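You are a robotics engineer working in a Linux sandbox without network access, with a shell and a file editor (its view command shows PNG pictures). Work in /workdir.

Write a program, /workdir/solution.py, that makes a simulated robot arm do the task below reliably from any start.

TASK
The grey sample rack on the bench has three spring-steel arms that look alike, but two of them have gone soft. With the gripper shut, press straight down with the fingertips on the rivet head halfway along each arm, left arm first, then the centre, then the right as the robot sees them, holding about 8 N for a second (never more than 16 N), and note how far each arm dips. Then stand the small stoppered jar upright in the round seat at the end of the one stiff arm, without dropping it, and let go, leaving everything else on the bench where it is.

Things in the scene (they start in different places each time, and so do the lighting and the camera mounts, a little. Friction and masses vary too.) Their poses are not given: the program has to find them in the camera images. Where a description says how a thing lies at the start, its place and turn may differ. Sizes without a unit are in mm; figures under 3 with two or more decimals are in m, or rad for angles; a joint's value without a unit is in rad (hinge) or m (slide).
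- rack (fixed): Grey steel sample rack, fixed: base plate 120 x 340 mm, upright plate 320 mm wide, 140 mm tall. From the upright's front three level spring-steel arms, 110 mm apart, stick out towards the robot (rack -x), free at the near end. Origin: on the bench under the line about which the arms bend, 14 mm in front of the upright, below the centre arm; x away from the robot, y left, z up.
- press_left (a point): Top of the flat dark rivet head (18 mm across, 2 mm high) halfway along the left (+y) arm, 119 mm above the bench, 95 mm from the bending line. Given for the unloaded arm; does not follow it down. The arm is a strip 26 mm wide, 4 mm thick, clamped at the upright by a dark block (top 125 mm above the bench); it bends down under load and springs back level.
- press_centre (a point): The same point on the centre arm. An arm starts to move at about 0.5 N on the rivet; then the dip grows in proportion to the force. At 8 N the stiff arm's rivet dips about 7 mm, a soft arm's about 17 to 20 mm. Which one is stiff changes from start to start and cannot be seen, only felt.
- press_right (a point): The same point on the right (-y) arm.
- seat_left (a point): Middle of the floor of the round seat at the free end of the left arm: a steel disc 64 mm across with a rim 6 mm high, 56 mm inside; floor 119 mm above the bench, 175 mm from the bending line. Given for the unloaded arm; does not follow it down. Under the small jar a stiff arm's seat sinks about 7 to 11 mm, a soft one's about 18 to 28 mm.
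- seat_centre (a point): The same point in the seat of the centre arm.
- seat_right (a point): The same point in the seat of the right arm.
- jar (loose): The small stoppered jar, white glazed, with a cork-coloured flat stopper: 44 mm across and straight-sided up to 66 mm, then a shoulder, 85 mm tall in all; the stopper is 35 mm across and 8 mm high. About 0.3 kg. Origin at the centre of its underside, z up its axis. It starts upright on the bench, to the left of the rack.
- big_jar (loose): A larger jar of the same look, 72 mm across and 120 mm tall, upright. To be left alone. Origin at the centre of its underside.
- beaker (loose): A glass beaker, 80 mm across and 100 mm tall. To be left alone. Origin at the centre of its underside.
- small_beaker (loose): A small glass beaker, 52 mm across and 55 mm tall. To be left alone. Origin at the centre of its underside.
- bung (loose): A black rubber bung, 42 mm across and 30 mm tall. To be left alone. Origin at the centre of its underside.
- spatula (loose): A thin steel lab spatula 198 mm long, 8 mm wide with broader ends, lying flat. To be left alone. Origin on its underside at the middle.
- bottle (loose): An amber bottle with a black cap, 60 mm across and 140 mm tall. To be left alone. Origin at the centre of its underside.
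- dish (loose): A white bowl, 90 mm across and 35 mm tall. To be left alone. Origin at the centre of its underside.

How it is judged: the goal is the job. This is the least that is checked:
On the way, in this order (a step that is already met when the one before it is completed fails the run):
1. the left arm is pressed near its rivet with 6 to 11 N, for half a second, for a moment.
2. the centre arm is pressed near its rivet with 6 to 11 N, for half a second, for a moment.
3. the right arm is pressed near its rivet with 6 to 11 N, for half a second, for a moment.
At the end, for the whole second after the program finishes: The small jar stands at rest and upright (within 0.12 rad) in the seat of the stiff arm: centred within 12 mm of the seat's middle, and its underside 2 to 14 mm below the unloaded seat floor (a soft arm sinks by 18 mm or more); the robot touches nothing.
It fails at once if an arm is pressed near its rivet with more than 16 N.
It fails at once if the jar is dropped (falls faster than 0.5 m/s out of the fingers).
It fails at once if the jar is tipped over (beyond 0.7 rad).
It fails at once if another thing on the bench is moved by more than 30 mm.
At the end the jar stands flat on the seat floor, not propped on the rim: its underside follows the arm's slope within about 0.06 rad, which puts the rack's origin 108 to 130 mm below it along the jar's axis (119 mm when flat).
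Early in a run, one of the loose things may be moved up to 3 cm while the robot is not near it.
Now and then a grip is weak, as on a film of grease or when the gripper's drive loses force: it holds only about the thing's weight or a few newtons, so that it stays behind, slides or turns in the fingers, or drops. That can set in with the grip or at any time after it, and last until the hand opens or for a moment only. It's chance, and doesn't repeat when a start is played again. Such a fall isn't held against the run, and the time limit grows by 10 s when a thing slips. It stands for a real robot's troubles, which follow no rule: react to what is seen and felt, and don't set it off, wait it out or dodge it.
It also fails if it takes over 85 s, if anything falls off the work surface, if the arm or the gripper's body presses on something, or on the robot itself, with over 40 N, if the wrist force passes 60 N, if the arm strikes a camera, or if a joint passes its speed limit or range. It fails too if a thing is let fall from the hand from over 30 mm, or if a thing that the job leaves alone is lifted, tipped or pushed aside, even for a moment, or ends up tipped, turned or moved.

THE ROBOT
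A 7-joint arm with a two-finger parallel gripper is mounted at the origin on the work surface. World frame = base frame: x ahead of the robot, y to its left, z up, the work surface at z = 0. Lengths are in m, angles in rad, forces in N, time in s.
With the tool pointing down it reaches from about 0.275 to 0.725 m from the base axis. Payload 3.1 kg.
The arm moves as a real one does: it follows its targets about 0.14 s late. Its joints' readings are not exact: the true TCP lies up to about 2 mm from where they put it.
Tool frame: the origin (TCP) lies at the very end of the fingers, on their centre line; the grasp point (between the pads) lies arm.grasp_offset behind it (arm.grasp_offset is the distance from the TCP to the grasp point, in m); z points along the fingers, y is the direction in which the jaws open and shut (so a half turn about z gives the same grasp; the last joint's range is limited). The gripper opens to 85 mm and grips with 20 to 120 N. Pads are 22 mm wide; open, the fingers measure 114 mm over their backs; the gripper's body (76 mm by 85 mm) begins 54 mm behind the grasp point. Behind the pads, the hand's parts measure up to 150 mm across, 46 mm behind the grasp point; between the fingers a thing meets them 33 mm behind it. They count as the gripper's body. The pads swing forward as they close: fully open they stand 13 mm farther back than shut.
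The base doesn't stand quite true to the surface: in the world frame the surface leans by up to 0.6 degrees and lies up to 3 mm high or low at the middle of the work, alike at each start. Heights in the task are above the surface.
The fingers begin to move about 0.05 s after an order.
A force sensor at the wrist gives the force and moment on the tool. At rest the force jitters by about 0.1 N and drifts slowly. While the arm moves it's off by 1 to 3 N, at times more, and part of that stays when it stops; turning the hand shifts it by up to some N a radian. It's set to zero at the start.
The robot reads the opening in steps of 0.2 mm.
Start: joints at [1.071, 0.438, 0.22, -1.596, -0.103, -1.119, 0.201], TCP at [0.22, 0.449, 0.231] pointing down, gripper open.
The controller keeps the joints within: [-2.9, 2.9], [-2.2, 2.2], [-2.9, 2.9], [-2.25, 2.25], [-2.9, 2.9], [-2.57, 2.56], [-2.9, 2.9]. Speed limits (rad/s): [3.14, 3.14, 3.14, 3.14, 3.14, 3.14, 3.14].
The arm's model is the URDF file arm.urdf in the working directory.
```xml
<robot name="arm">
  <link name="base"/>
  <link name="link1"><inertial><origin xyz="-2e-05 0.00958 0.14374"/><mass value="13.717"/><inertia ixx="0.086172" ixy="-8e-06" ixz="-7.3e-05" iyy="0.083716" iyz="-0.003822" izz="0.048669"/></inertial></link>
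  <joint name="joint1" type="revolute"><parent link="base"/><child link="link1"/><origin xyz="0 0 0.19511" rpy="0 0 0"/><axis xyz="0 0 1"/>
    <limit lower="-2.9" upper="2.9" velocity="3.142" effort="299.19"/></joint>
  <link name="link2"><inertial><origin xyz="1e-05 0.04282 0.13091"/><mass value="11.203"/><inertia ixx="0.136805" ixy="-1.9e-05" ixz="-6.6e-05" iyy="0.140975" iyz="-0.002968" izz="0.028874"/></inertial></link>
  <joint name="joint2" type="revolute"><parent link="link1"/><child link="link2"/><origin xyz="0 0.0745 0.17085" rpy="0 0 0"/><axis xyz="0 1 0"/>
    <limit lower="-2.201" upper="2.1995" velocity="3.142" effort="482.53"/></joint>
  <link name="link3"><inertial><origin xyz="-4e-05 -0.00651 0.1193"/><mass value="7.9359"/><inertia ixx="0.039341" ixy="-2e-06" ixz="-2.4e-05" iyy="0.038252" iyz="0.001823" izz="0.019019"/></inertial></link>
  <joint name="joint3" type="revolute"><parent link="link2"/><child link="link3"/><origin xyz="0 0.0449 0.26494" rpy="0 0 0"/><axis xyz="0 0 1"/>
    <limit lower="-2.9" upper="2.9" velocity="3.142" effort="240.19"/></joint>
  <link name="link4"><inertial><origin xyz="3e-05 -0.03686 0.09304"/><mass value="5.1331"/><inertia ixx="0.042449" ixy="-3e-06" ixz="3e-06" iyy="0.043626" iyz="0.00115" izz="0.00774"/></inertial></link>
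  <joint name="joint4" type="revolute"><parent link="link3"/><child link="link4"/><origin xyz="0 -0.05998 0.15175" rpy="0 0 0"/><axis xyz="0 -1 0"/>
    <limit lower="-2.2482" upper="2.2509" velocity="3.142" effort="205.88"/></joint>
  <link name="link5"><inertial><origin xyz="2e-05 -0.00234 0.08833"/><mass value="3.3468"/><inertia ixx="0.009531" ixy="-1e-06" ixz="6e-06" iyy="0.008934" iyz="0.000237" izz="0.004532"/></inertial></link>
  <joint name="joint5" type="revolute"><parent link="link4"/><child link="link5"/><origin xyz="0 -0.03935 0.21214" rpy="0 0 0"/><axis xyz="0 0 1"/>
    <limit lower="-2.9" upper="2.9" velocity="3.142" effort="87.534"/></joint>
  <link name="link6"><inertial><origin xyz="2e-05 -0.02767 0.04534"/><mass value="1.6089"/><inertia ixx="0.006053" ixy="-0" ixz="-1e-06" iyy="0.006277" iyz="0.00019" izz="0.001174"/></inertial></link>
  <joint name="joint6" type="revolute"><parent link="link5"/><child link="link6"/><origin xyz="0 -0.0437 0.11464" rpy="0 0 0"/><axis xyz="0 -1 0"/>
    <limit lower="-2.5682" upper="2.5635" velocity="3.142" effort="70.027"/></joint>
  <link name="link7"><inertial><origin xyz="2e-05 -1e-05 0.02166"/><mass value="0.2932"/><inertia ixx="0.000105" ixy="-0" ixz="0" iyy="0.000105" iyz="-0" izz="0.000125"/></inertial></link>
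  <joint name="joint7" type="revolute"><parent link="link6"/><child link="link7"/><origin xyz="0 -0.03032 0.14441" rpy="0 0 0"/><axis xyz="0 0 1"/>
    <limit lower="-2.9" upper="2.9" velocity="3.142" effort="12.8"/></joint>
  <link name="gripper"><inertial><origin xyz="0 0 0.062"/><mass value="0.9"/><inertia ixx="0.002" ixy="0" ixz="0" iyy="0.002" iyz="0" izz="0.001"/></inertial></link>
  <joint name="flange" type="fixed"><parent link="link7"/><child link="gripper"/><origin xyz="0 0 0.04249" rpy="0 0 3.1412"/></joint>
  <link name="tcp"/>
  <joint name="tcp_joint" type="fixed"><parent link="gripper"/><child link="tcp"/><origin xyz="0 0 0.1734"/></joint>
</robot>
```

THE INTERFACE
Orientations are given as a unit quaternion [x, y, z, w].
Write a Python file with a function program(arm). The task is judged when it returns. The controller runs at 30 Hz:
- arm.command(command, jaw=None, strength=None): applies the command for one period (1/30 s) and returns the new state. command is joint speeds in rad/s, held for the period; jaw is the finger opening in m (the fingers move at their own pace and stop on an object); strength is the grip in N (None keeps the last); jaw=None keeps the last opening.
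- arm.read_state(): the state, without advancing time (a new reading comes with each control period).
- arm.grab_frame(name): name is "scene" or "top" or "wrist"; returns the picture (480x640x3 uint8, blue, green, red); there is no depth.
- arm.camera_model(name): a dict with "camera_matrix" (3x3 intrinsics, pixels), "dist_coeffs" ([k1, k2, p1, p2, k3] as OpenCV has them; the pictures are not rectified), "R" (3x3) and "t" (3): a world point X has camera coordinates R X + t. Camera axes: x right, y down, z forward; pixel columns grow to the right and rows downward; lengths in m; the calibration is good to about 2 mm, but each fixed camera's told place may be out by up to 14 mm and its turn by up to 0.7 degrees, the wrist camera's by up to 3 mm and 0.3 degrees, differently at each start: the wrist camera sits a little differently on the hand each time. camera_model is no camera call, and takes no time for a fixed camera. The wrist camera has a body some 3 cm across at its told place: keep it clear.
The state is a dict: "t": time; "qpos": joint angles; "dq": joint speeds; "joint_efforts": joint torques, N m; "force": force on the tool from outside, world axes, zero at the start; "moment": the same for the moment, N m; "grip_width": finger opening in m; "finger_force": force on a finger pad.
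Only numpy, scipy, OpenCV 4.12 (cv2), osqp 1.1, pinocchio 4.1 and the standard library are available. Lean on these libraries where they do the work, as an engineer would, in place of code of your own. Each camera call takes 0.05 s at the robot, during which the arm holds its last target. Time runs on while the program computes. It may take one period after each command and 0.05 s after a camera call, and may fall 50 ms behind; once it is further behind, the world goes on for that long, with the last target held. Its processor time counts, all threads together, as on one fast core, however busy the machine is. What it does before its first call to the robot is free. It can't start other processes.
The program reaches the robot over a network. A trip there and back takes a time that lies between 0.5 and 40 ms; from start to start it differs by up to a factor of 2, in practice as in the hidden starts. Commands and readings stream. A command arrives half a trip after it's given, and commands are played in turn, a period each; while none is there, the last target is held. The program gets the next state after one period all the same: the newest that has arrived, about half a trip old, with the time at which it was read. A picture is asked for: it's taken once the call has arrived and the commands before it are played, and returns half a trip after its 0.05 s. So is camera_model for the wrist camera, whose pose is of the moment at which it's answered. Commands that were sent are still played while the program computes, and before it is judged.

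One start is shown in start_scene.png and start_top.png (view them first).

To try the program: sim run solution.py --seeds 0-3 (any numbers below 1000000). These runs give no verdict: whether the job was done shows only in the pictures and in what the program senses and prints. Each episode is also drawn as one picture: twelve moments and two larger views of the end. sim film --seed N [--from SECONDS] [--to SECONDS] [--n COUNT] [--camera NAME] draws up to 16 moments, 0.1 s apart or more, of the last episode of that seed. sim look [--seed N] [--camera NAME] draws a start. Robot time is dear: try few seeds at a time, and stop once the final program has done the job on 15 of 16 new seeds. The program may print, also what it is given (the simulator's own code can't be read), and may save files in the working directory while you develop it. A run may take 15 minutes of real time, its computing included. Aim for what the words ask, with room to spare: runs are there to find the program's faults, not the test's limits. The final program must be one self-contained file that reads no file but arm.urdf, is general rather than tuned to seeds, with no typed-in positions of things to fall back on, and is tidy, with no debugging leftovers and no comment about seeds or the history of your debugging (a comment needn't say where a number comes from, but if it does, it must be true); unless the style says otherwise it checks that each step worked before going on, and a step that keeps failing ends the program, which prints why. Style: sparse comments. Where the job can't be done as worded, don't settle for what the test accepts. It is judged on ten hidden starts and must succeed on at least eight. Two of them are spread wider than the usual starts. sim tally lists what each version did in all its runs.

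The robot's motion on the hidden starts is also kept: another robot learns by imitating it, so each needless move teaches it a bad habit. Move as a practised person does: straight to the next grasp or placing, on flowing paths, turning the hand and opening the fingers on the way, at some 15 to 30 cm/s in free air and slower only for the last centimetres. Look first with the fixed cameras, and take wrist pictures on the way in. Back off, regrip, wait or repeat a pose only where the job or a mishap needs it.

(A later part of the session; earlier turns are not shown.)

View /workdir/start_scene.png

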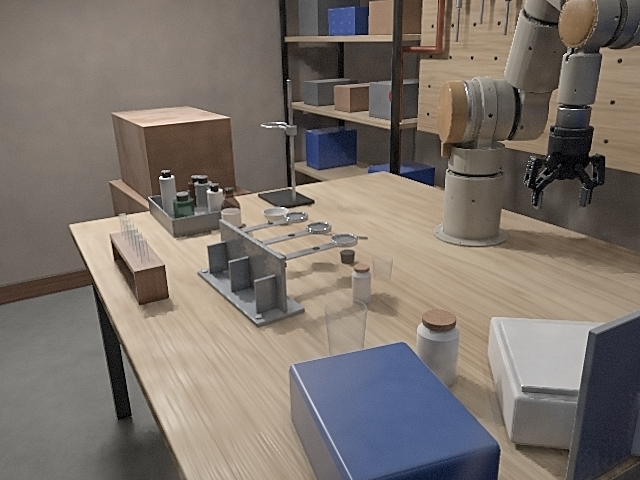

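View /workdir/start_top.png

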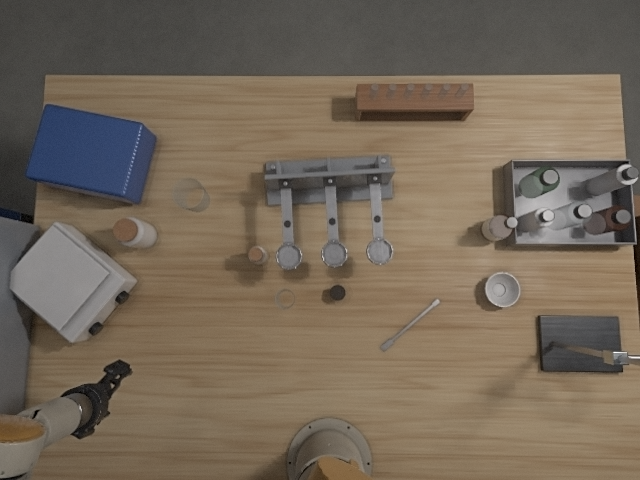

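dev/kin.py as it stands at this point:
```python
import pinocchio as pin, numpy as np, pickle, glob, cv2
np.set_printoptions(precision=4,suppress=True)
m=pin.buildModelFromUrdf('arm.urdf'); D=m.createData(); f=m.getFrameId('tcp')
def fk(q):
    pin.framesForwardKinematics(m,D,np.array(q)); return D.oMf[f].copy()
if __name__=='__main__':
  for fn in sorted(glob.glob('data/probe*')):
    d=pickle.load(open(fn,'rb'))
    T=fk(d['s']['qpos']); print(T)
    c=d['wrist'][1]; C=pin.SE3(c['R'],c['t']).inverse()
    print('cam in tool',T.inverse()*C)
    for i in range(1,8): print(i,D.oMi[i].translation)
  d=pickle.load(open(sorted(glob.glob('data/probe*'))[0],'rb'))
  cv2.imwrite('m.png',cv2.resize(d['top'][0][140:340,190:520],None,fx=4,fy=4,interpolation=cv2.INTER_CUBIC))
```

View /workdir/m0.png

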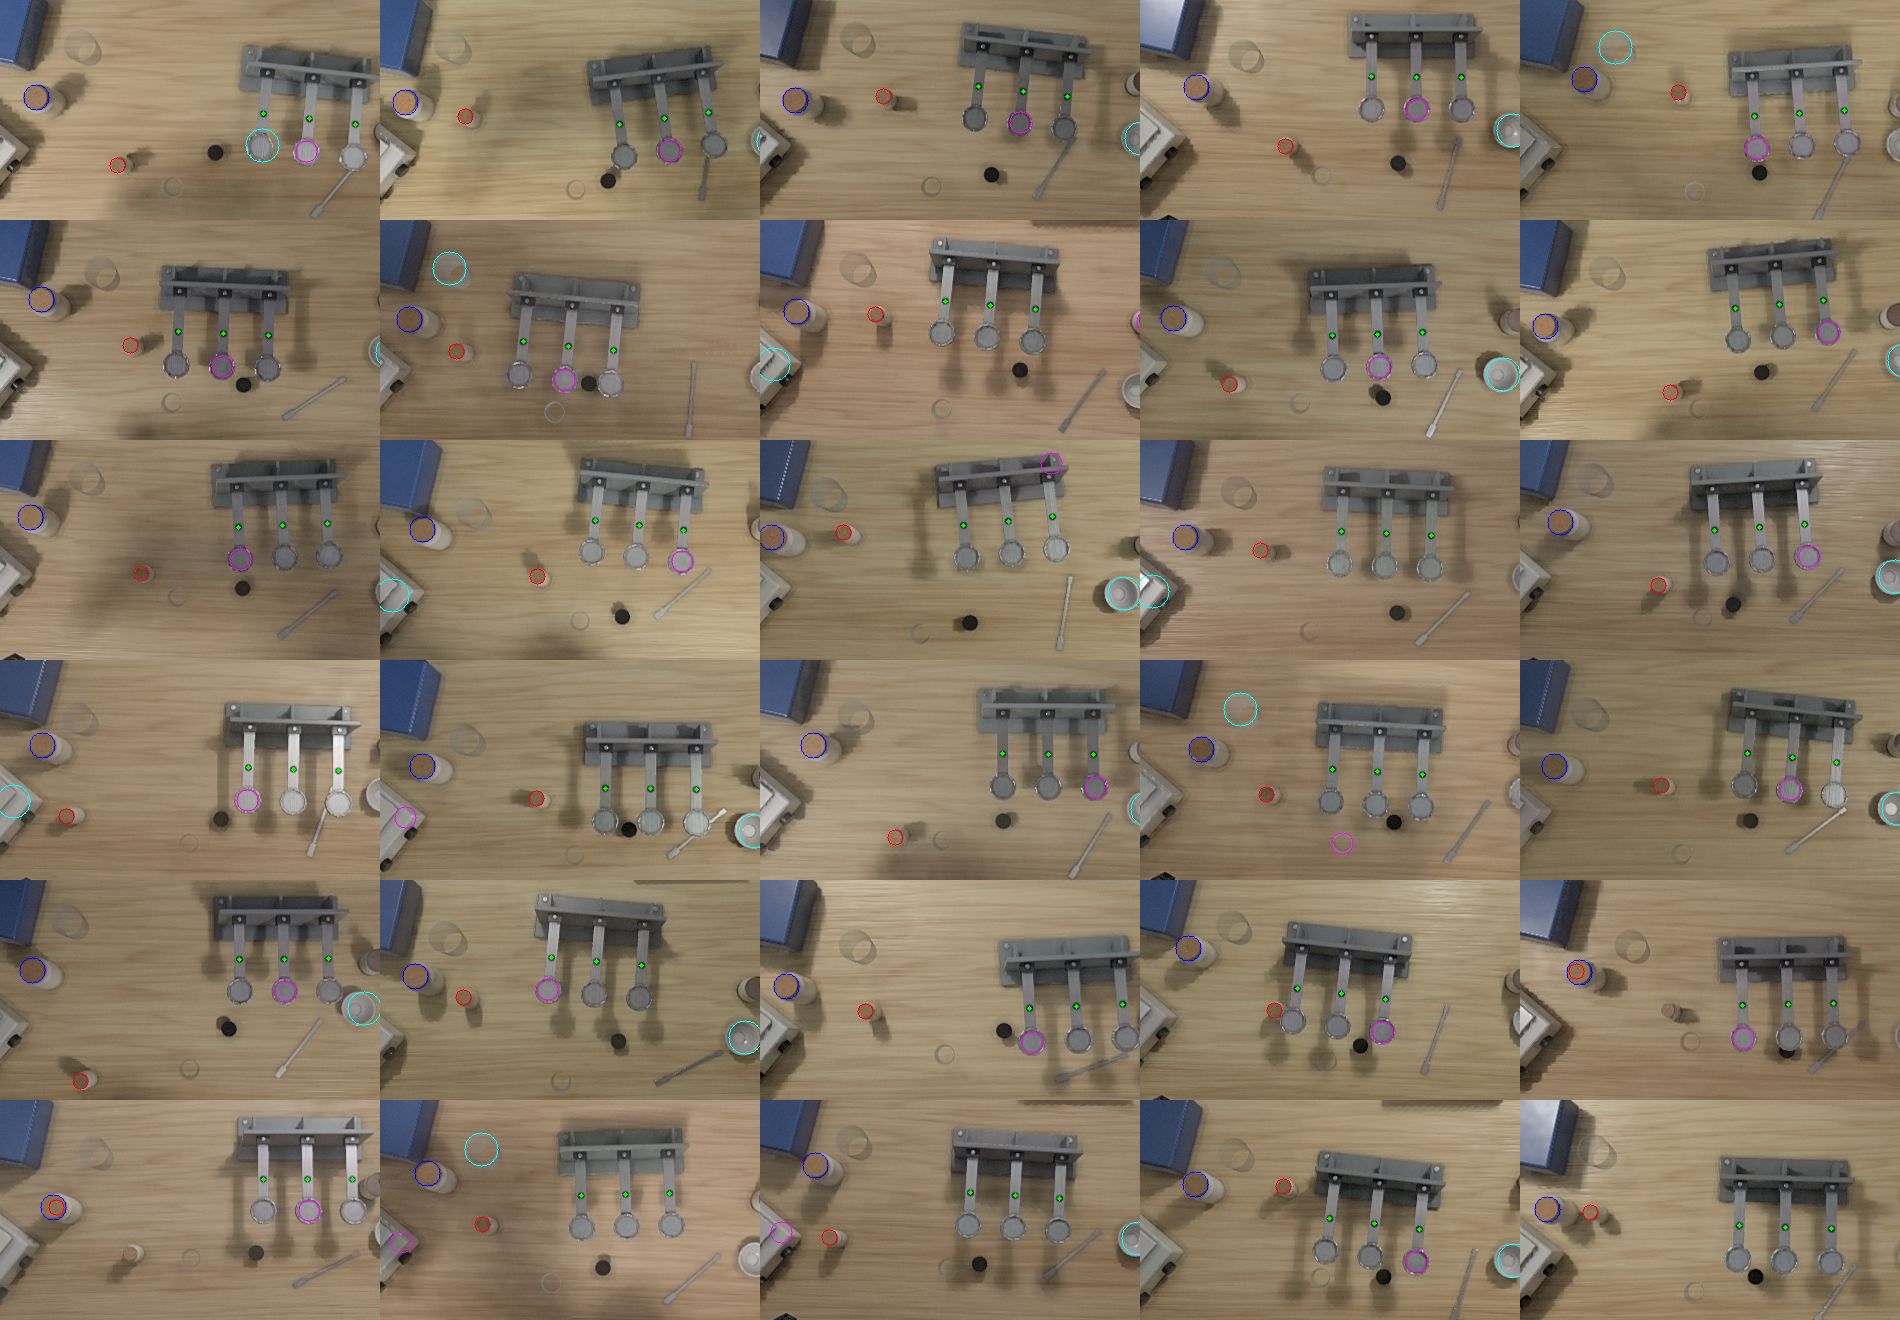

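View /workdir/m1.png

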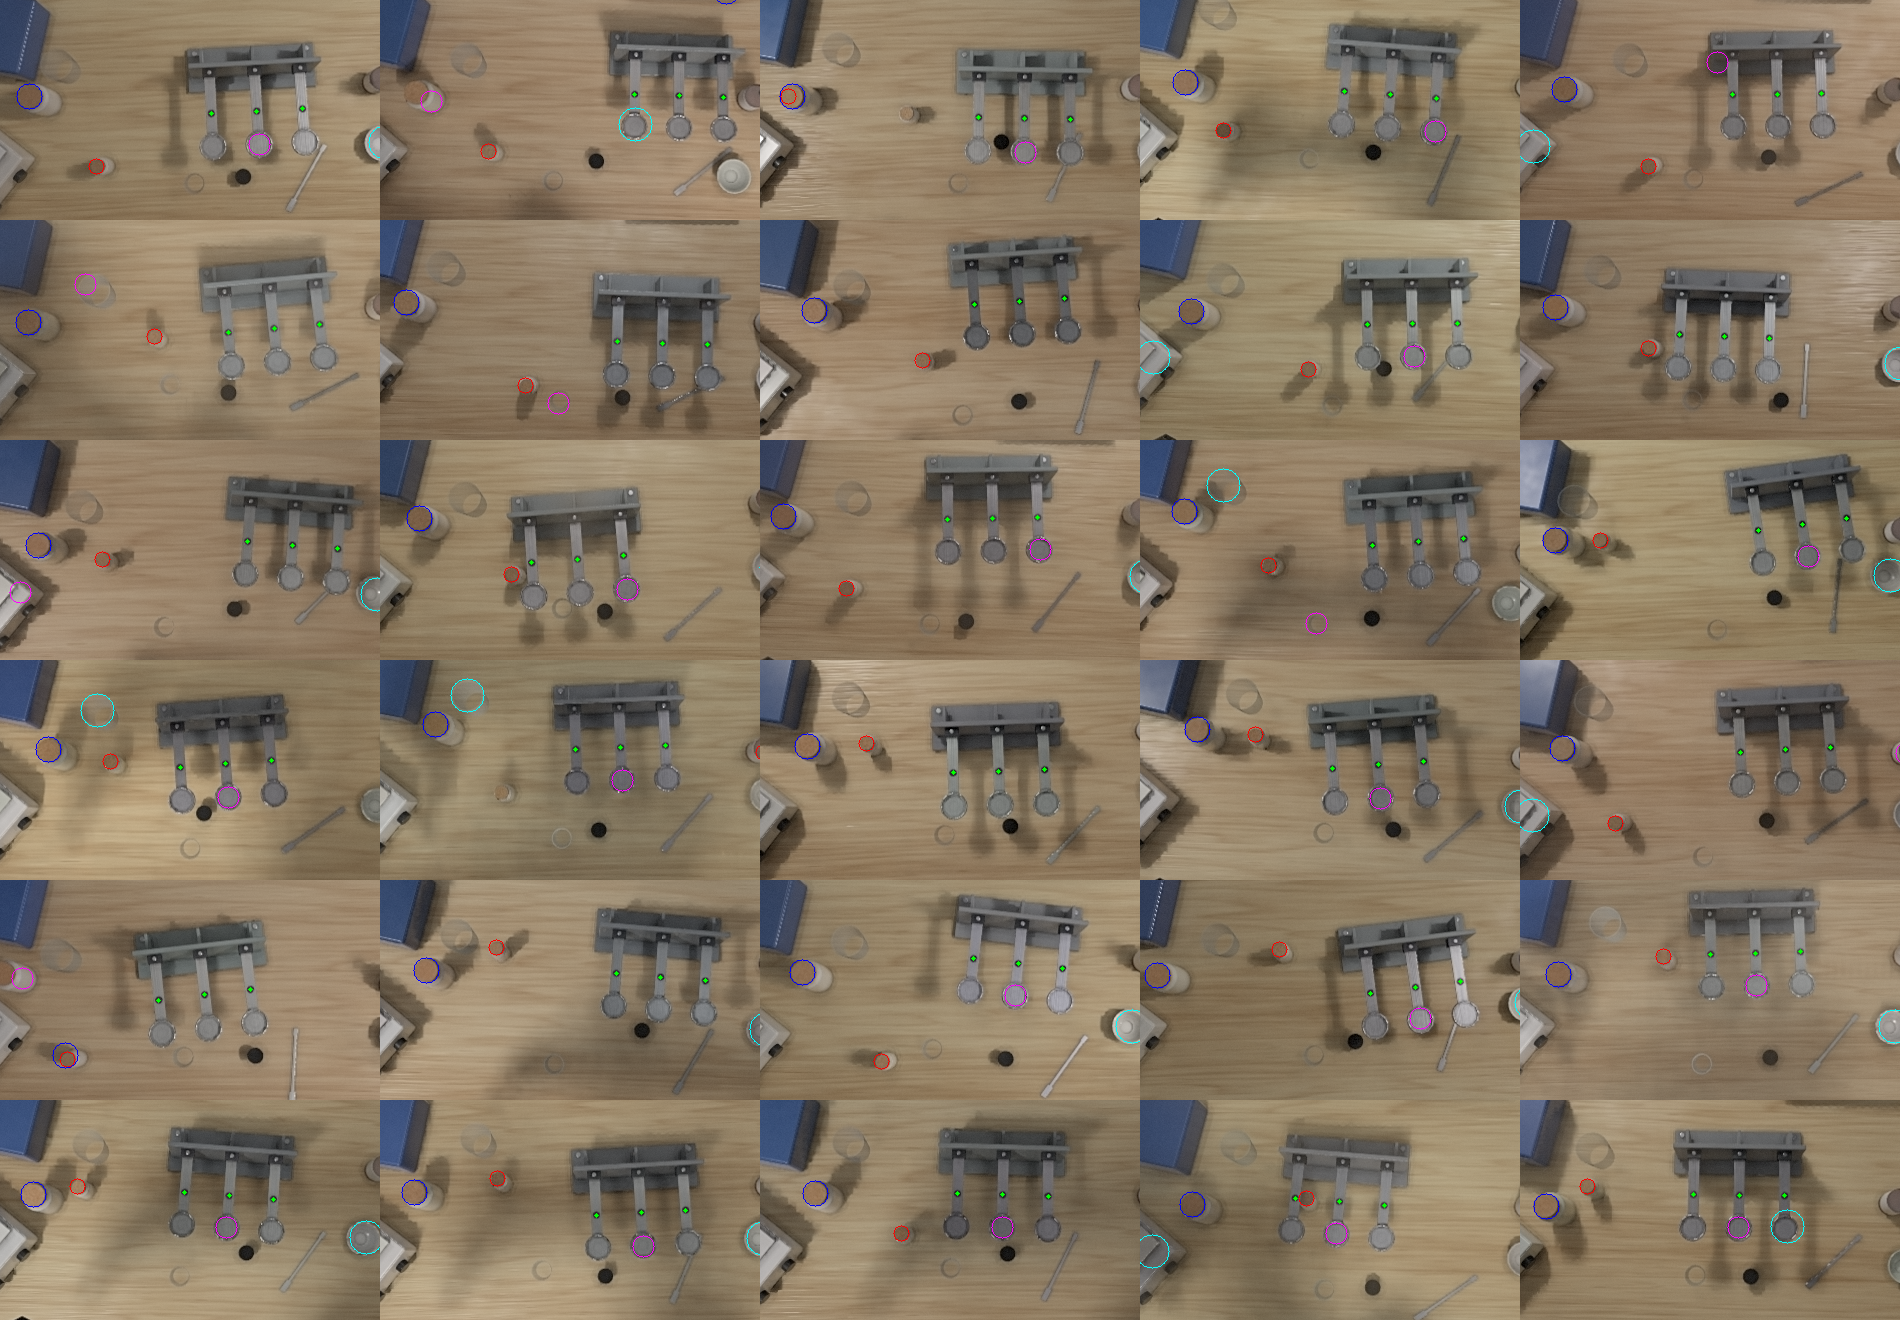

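```bash
cd /workdir; cat > dev/rec.py <<'E'

import pickle as _pk, time as _tm
_program = program
class _Rec:
    def __init__(s, arm): s.a=arm; s.log=[]; s.pics=[]; s.grasp_offset=arm.grasp_offset; s.models={}
    def command(s,c,jaw=None,strength=None):
        st=s.a.command(c,jaw=jaw,strength=strength); s.log.append((st,np.array(c),jaw)); return st
    def read_state(s): return s.a.read_state()
    def camera_model(s,n): s.models[n]=s.a.camera_model(n); return s.models[n]
    def grab_frame(s,n):
        b=s.a.read_state(); im=s.a.grab_frame(n); s.pics.append((n,im,b,s.a.read_state(),len(s.log))); return im
def program(arm):
    r=_Rec(arm)
    try: _program(r)
    finally:
        name=f'data/run_{_tm.time_ns()}.pkl'; print(name)
        _pk.dump(dict(log=r.log,pics=r.pics,models=r.models),open(name,'wb'))
E
cat > dev/proto.py <<'E'
import pinocchio as pin
DT=1/30
DOWN=np.diag([1.,-1,-1])
def se3(p): return pin.SE3(Rotation.from_euler('ZYX',p[3:]).as_matrix()@DOWN,np.array(p[:3]))
class Robot:
    def __init__(s,arm):
        s.m=pin.buildModelFromUrdf('arm.urdf'); s.d=s.m.createData(); s.f=s.m.getFrameId('tcp')
        s.arm=arm; s.st=arm.read_state(); s.q=np.array(s.st['qpos']); T=s.fk(s.q)
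        s.goal=np.r_[T.translation,Rotation.from_matrix(T.rotation@DOWN).as_euler('ZYX')]
        s.strokes=[]; s.clock=0; s.jaw=None
        s.wm=arm.camera_model('wrist'); s.mount=T.inverse()*pin.SE3(s.wm['R'],s.wm['t']).inverse()
    def fk(s,q):
        pin.framesForwardKinematics(s.m,s.d,np.array(q)); return s.d.oMf[s.f].copy()
    def pose(s):
        p=s.goal.copy()
        for t0,T,d in s.strokes:
            u=np.clip((s.clock-t0)/T,0,1); p-=d*(1-u*u*(3-2*u))
        return p
    def go(s,p,T,delay=0):
        s.strokes.append((s.clock+delay,T,np.array(p)-s.goal)); s.goal=np.array(p,float)
    def step(s):
        s.clock+=DT; X=se3(s.pose()); q=s.q.copy()
        for _ in range(2):
            T=s.fk(q); e=np.r_[X.translation-T.translation,pin.log3(X.rotation@T.rotation.T)]
            J=pin.computeFrameJacobian(s.m,s.d,q,s.f,pin.LOCAL_WORLD_ALIGNED)
            q+=J.T@np.linalg.solve(J@J.T+1e-5*np.eye(6),e)
        s.st=s.arm.command((q-s.q)/DT,jaw=s.jaw,strength=50); s.q=q
    def run(s,T):
        for _ in range(round(T/DT)): s.step()
    def look(s):
        im=s.arm.grab_frame('wrist'); C=(s.fk(s.arm.read_state()['qpos'])*s.mount).inverse()
        return View(im,s.wm,C.rotation,C.translation)
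def program(arm):
    np.set_printoptions(precision=4,suppress=True)
    r=Robot(arm); top=View(arm.grab_frame('top'),arm.camera_model('top'))
    sc,rack=find_rack(top); P=np.array([find_rivet(top,rack.rivet(k),rack.yaw,0.015,0.001)[1] for k in range(3)])
    d=P[0]-P[2]; yaw=np.arctan2(-d[0],d[1]); jar=find_things(top)['jar'][1]; print(P,yaw,jar)
    r.jaw=0; r.go(np.r_[P[0][:2],0.2,yaw,0,0],2.6); r.run(1.8)
    for _ in range(4): r.look(); r.run(0.2)
    r.run(0.5); v=r.look()
    F=[find_rivet(v,P[k],yaw,0.035,0.0005) for k in range(2)]; print(F)
    off=F[0][1]-P[0]; d=F[0][1]-F[1][1]; yaw=np.arctan2(-d[0],d[1])
    rack=Rack(F[0][1]-rot_z(yaw)@(RIVET_X,ARM_Y[0],ARM_Z),yaw); jar=jar+off; dips=[]
    for k in range(3):
        p=rack.rivet(k); r.go(np.r_[p[:2],0.133,yaw,0,0],0.9); r.run(1.2)
        f0=r.st['force'][2]; hold=0
        for n in range(150):
            f=r.st['force'][2]-f0; z=r.fk(r.st['qpos']).translation[2]
            r.goal[2]-=np.clip((8.2-f)*0.003,-0.025,0.025)*DT; r.step()
            hold+=f>7.3
            if hold>30: break
        dips.append(0.119-z); print(k,f,z,n)
        r.go(np.r_[p[:2],0.14,yaw,0,0],0.6); r.run(0.5)
    arm.grab_frame('top'); arm.grab_frame('scene'); arm.camera_model('scene')
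    r.jaw=0.07; r.go(np.r_[p[:2],0.19,yaw,0,0],0.6); r.go(np.r_[jar[:2],0.16,yaw,0,0],2.2); r.run(1.6)
    for _ in range(3): r.look(); r.run(0.2)
    r.run(0.5); v=r.look()
    m,pt=v.plan(v.red,jar,(0.12,0.12),0.001); jar=pt(peak(cv2.filter2D(m,-1,ring(0,.0175,.001))-cv2.filter2D(m,-1,ring(.018,.023,.001)))[1]); print(jar)
    r.go(np.r_[jar[:2],0.11,yaw,0,0],0.6); r.run(0.9); r.look()
    r.go(np.r_[jar[:2],0.042,yaw,0,0],0.8); r.run(1.1); r.look()
    r.jaw=0.0; r.run(1.0); r.look()
    seat=rack.seat(int(np.argmin(dips)))
    r.go(np.r_[jar[:2],0.19,yaw,0,0],1.0); r.run(0.9); r.look(); r.go(np.r_[seat[:2],0.19,yaw,0,0],1.6); r.run(1.2); r.look(); r.run(0.8); r.look()
    r.go(np.r_[seat[:2],0.172,yaw,0,0],0.5); r.run(0.8); r.look(); f0=r.st['force'][2]
    for n in range(90):
        r.goal[2]-=0.015*DT; r.step()
        if r.st['force'][2]-f0>2.6: break
    r.run(0.5); r.look(); r.jaw=0.07; r.run(0.7); r.look(); r.go(r.goal+[0,0,0.07,0,0,0],0.8); r.run(1.1); r.look()
E
cat dev/vis.py dev/proto.py dev/rec.py > dev/p1.py; sim run dev/p1.py --seeds 0
```

```text
seed 0: ran (32.12 s, 0.07 s of it while the program computed)
  peaks (forces smoothed over 0.04 s; joint_speed as a share of its limit): {'wrist_N': 11.38, 'joint_speed': 0.3}
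  printed:
    [[ 0.5403 -0.0887  0.119 ]
     [ 0.5265 -0.1977  0.119 ]
     [ 0.5127 -0.3072  0.119 ]] -0.12533861160450335 [0.4215 0.2669 0.085 ]
    [(0.9309946298599243, array([ 0.5323, -0.0885,  0.119 ])), (0.9623550176620483, array([ 0.521 , -0.1969,  0.119 ]))]
    0 7.9997897957496455 0.10223695764104465 90
    1 8.346877820571748 0.11066511832328418 65
    2 8.014324607412796 0.10097090033777503 94
    [0.4138 0.2457 0.085 ]
    data/run_1799221955767361941.pkl
seed 0 drawn, picture: /workdir/pics/film_3_0.png
1 run
```

View /workdir/pics/film_3_0.png

```bash
cd /workdir; python -c "import matplotlib" ; cat > dev/show.py <<'E'
import sys,pickle,glob,cv2,numpy as np
sys.path.insert(0,'dev')
from kin import fk
def load(k=-1): return pickle.load(open(sorted(glob.glob('data/run_*'))[k] if isinstance(k,int) else k,'rb'))
def plot(t,series,W=1900,H=230):
    out=[]
    for name,Y in series:
        Y=np.array(Y).reshape(len(t),-1); im=np.full((H,W,3),255,np.uint8); lo,hi=Y.min(),Y.max()+1e-9
        X=(t-t[0])/(t[-1]-t[0])*(W-70)+60
        for s in np.arange(np.ceil(t[0]),t[-1]):
            x=int((s-t[0])/(t[-1]-t[0])*(W-70)+60); cv2.line(im,(x,0),(x,H),(225,)*3); cv2.putText(im,'%d'%s,(x,H-2),0,.35,(0,0,0))
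        for v in np.linspace(lo,hi,6):
            y=int(H-15-(v-lo)/(hi-lo)*(H-30)); cv2.line(im,(60,y),(W,y),(225,)*3); cv2.putText(im,'%.3g'%v,(2,y+4),0,.4,(0,0,0))
        for j in range(Y.shape[1]): cv2.polylines(im,[np.int32(np.c_[X,H-15-(Y[:,j]-lo)/(hi-lo)*(H-30)])],False,[(0,0,220),(0,160,0),(220,0,0)][j%3],1,cv2.LINE_AA)
        cv2.putText(im,name,(70,14),0,.5,(0,0,0)); out.append(im)
    return np.vstack(out)
if __name__=='__main__':
    a=sys.argv[1] if len(sys.argv)>1 else '-1'
    d=load(a if 'pkl' in a else int(a)); S=[l[0] for l in d['log']]; t=np.array([s['t'] for s in S])
    P=np.array([fk(s['qpos']).translation for s in S]); Q=S[0]['qpos']+np.cumsum([l[1] for l in d['log']],0)/30; C=np.array([fk(q).translation for q in Q])
    V=np.linalg.norm(P[2:]-P[:-2],axis=1)/np.maximum(t[2:]-t[:-2],1e-3)
    cv2.imwrite('plot.png',plot(t,[('z',np.c_[P[:,2],C[:,2]]),('speed',np.r_[0,V,0]),('err mm',np.clip((P-C)*1e3,-3,3)),('force',[s['force'] for s in S]),('moment',[s['moment'] for s in S]),('grip mm, finger N',[(s['grip_width']*1e3,s['finger_force']) for s in S])]))
    ims=[]
    for n,im,b,a,k in d['pics']:
        im=im.copy(); cv2.putText(im,'%d %s %.2f'%(len(ims),n,a['t']),(5,25),0,.8,(0,255,0),2); ims.append(cv2.resize(im,(480,360),interpolation=cv2.INTER_AREA))
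    while len(ims)%4: ims.append(ims[0]*0)
    cv2.imwrite('m.png',np.vstack([np.hstack(ims[i:i+4]) for i in range(0,len(ims),4)]))
E
python dev/show.py
```

View /workdir/m.png

View /workdir/plot.png

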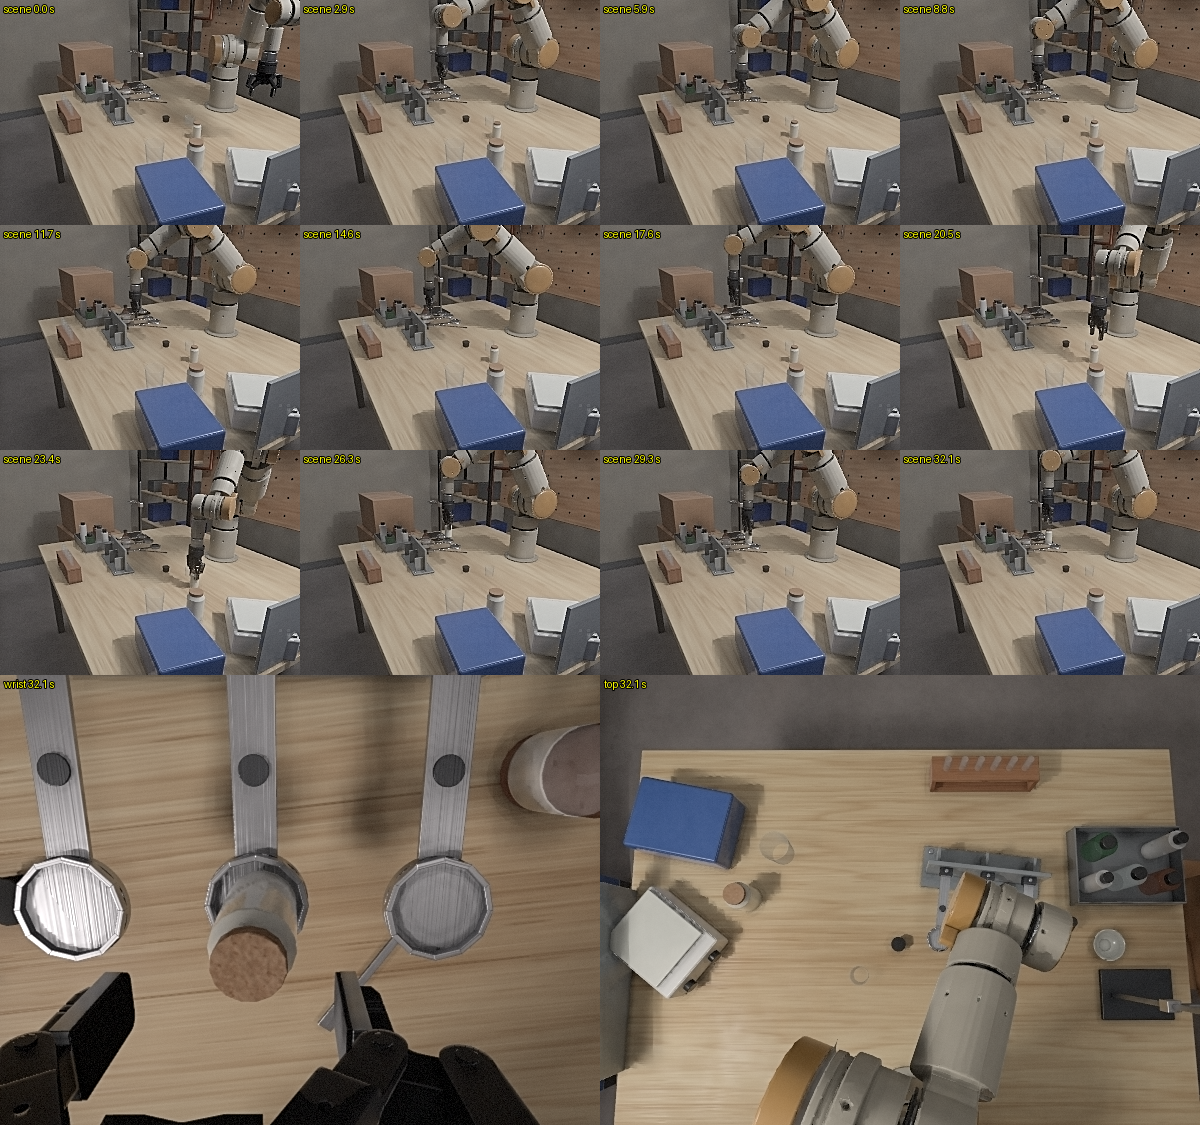

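```text
Traceback (most recent call last):
  File "<string>", line 1, in <module>
    import matplotlib
ModuleNotFoundError: No module named 'matplotlib'
```

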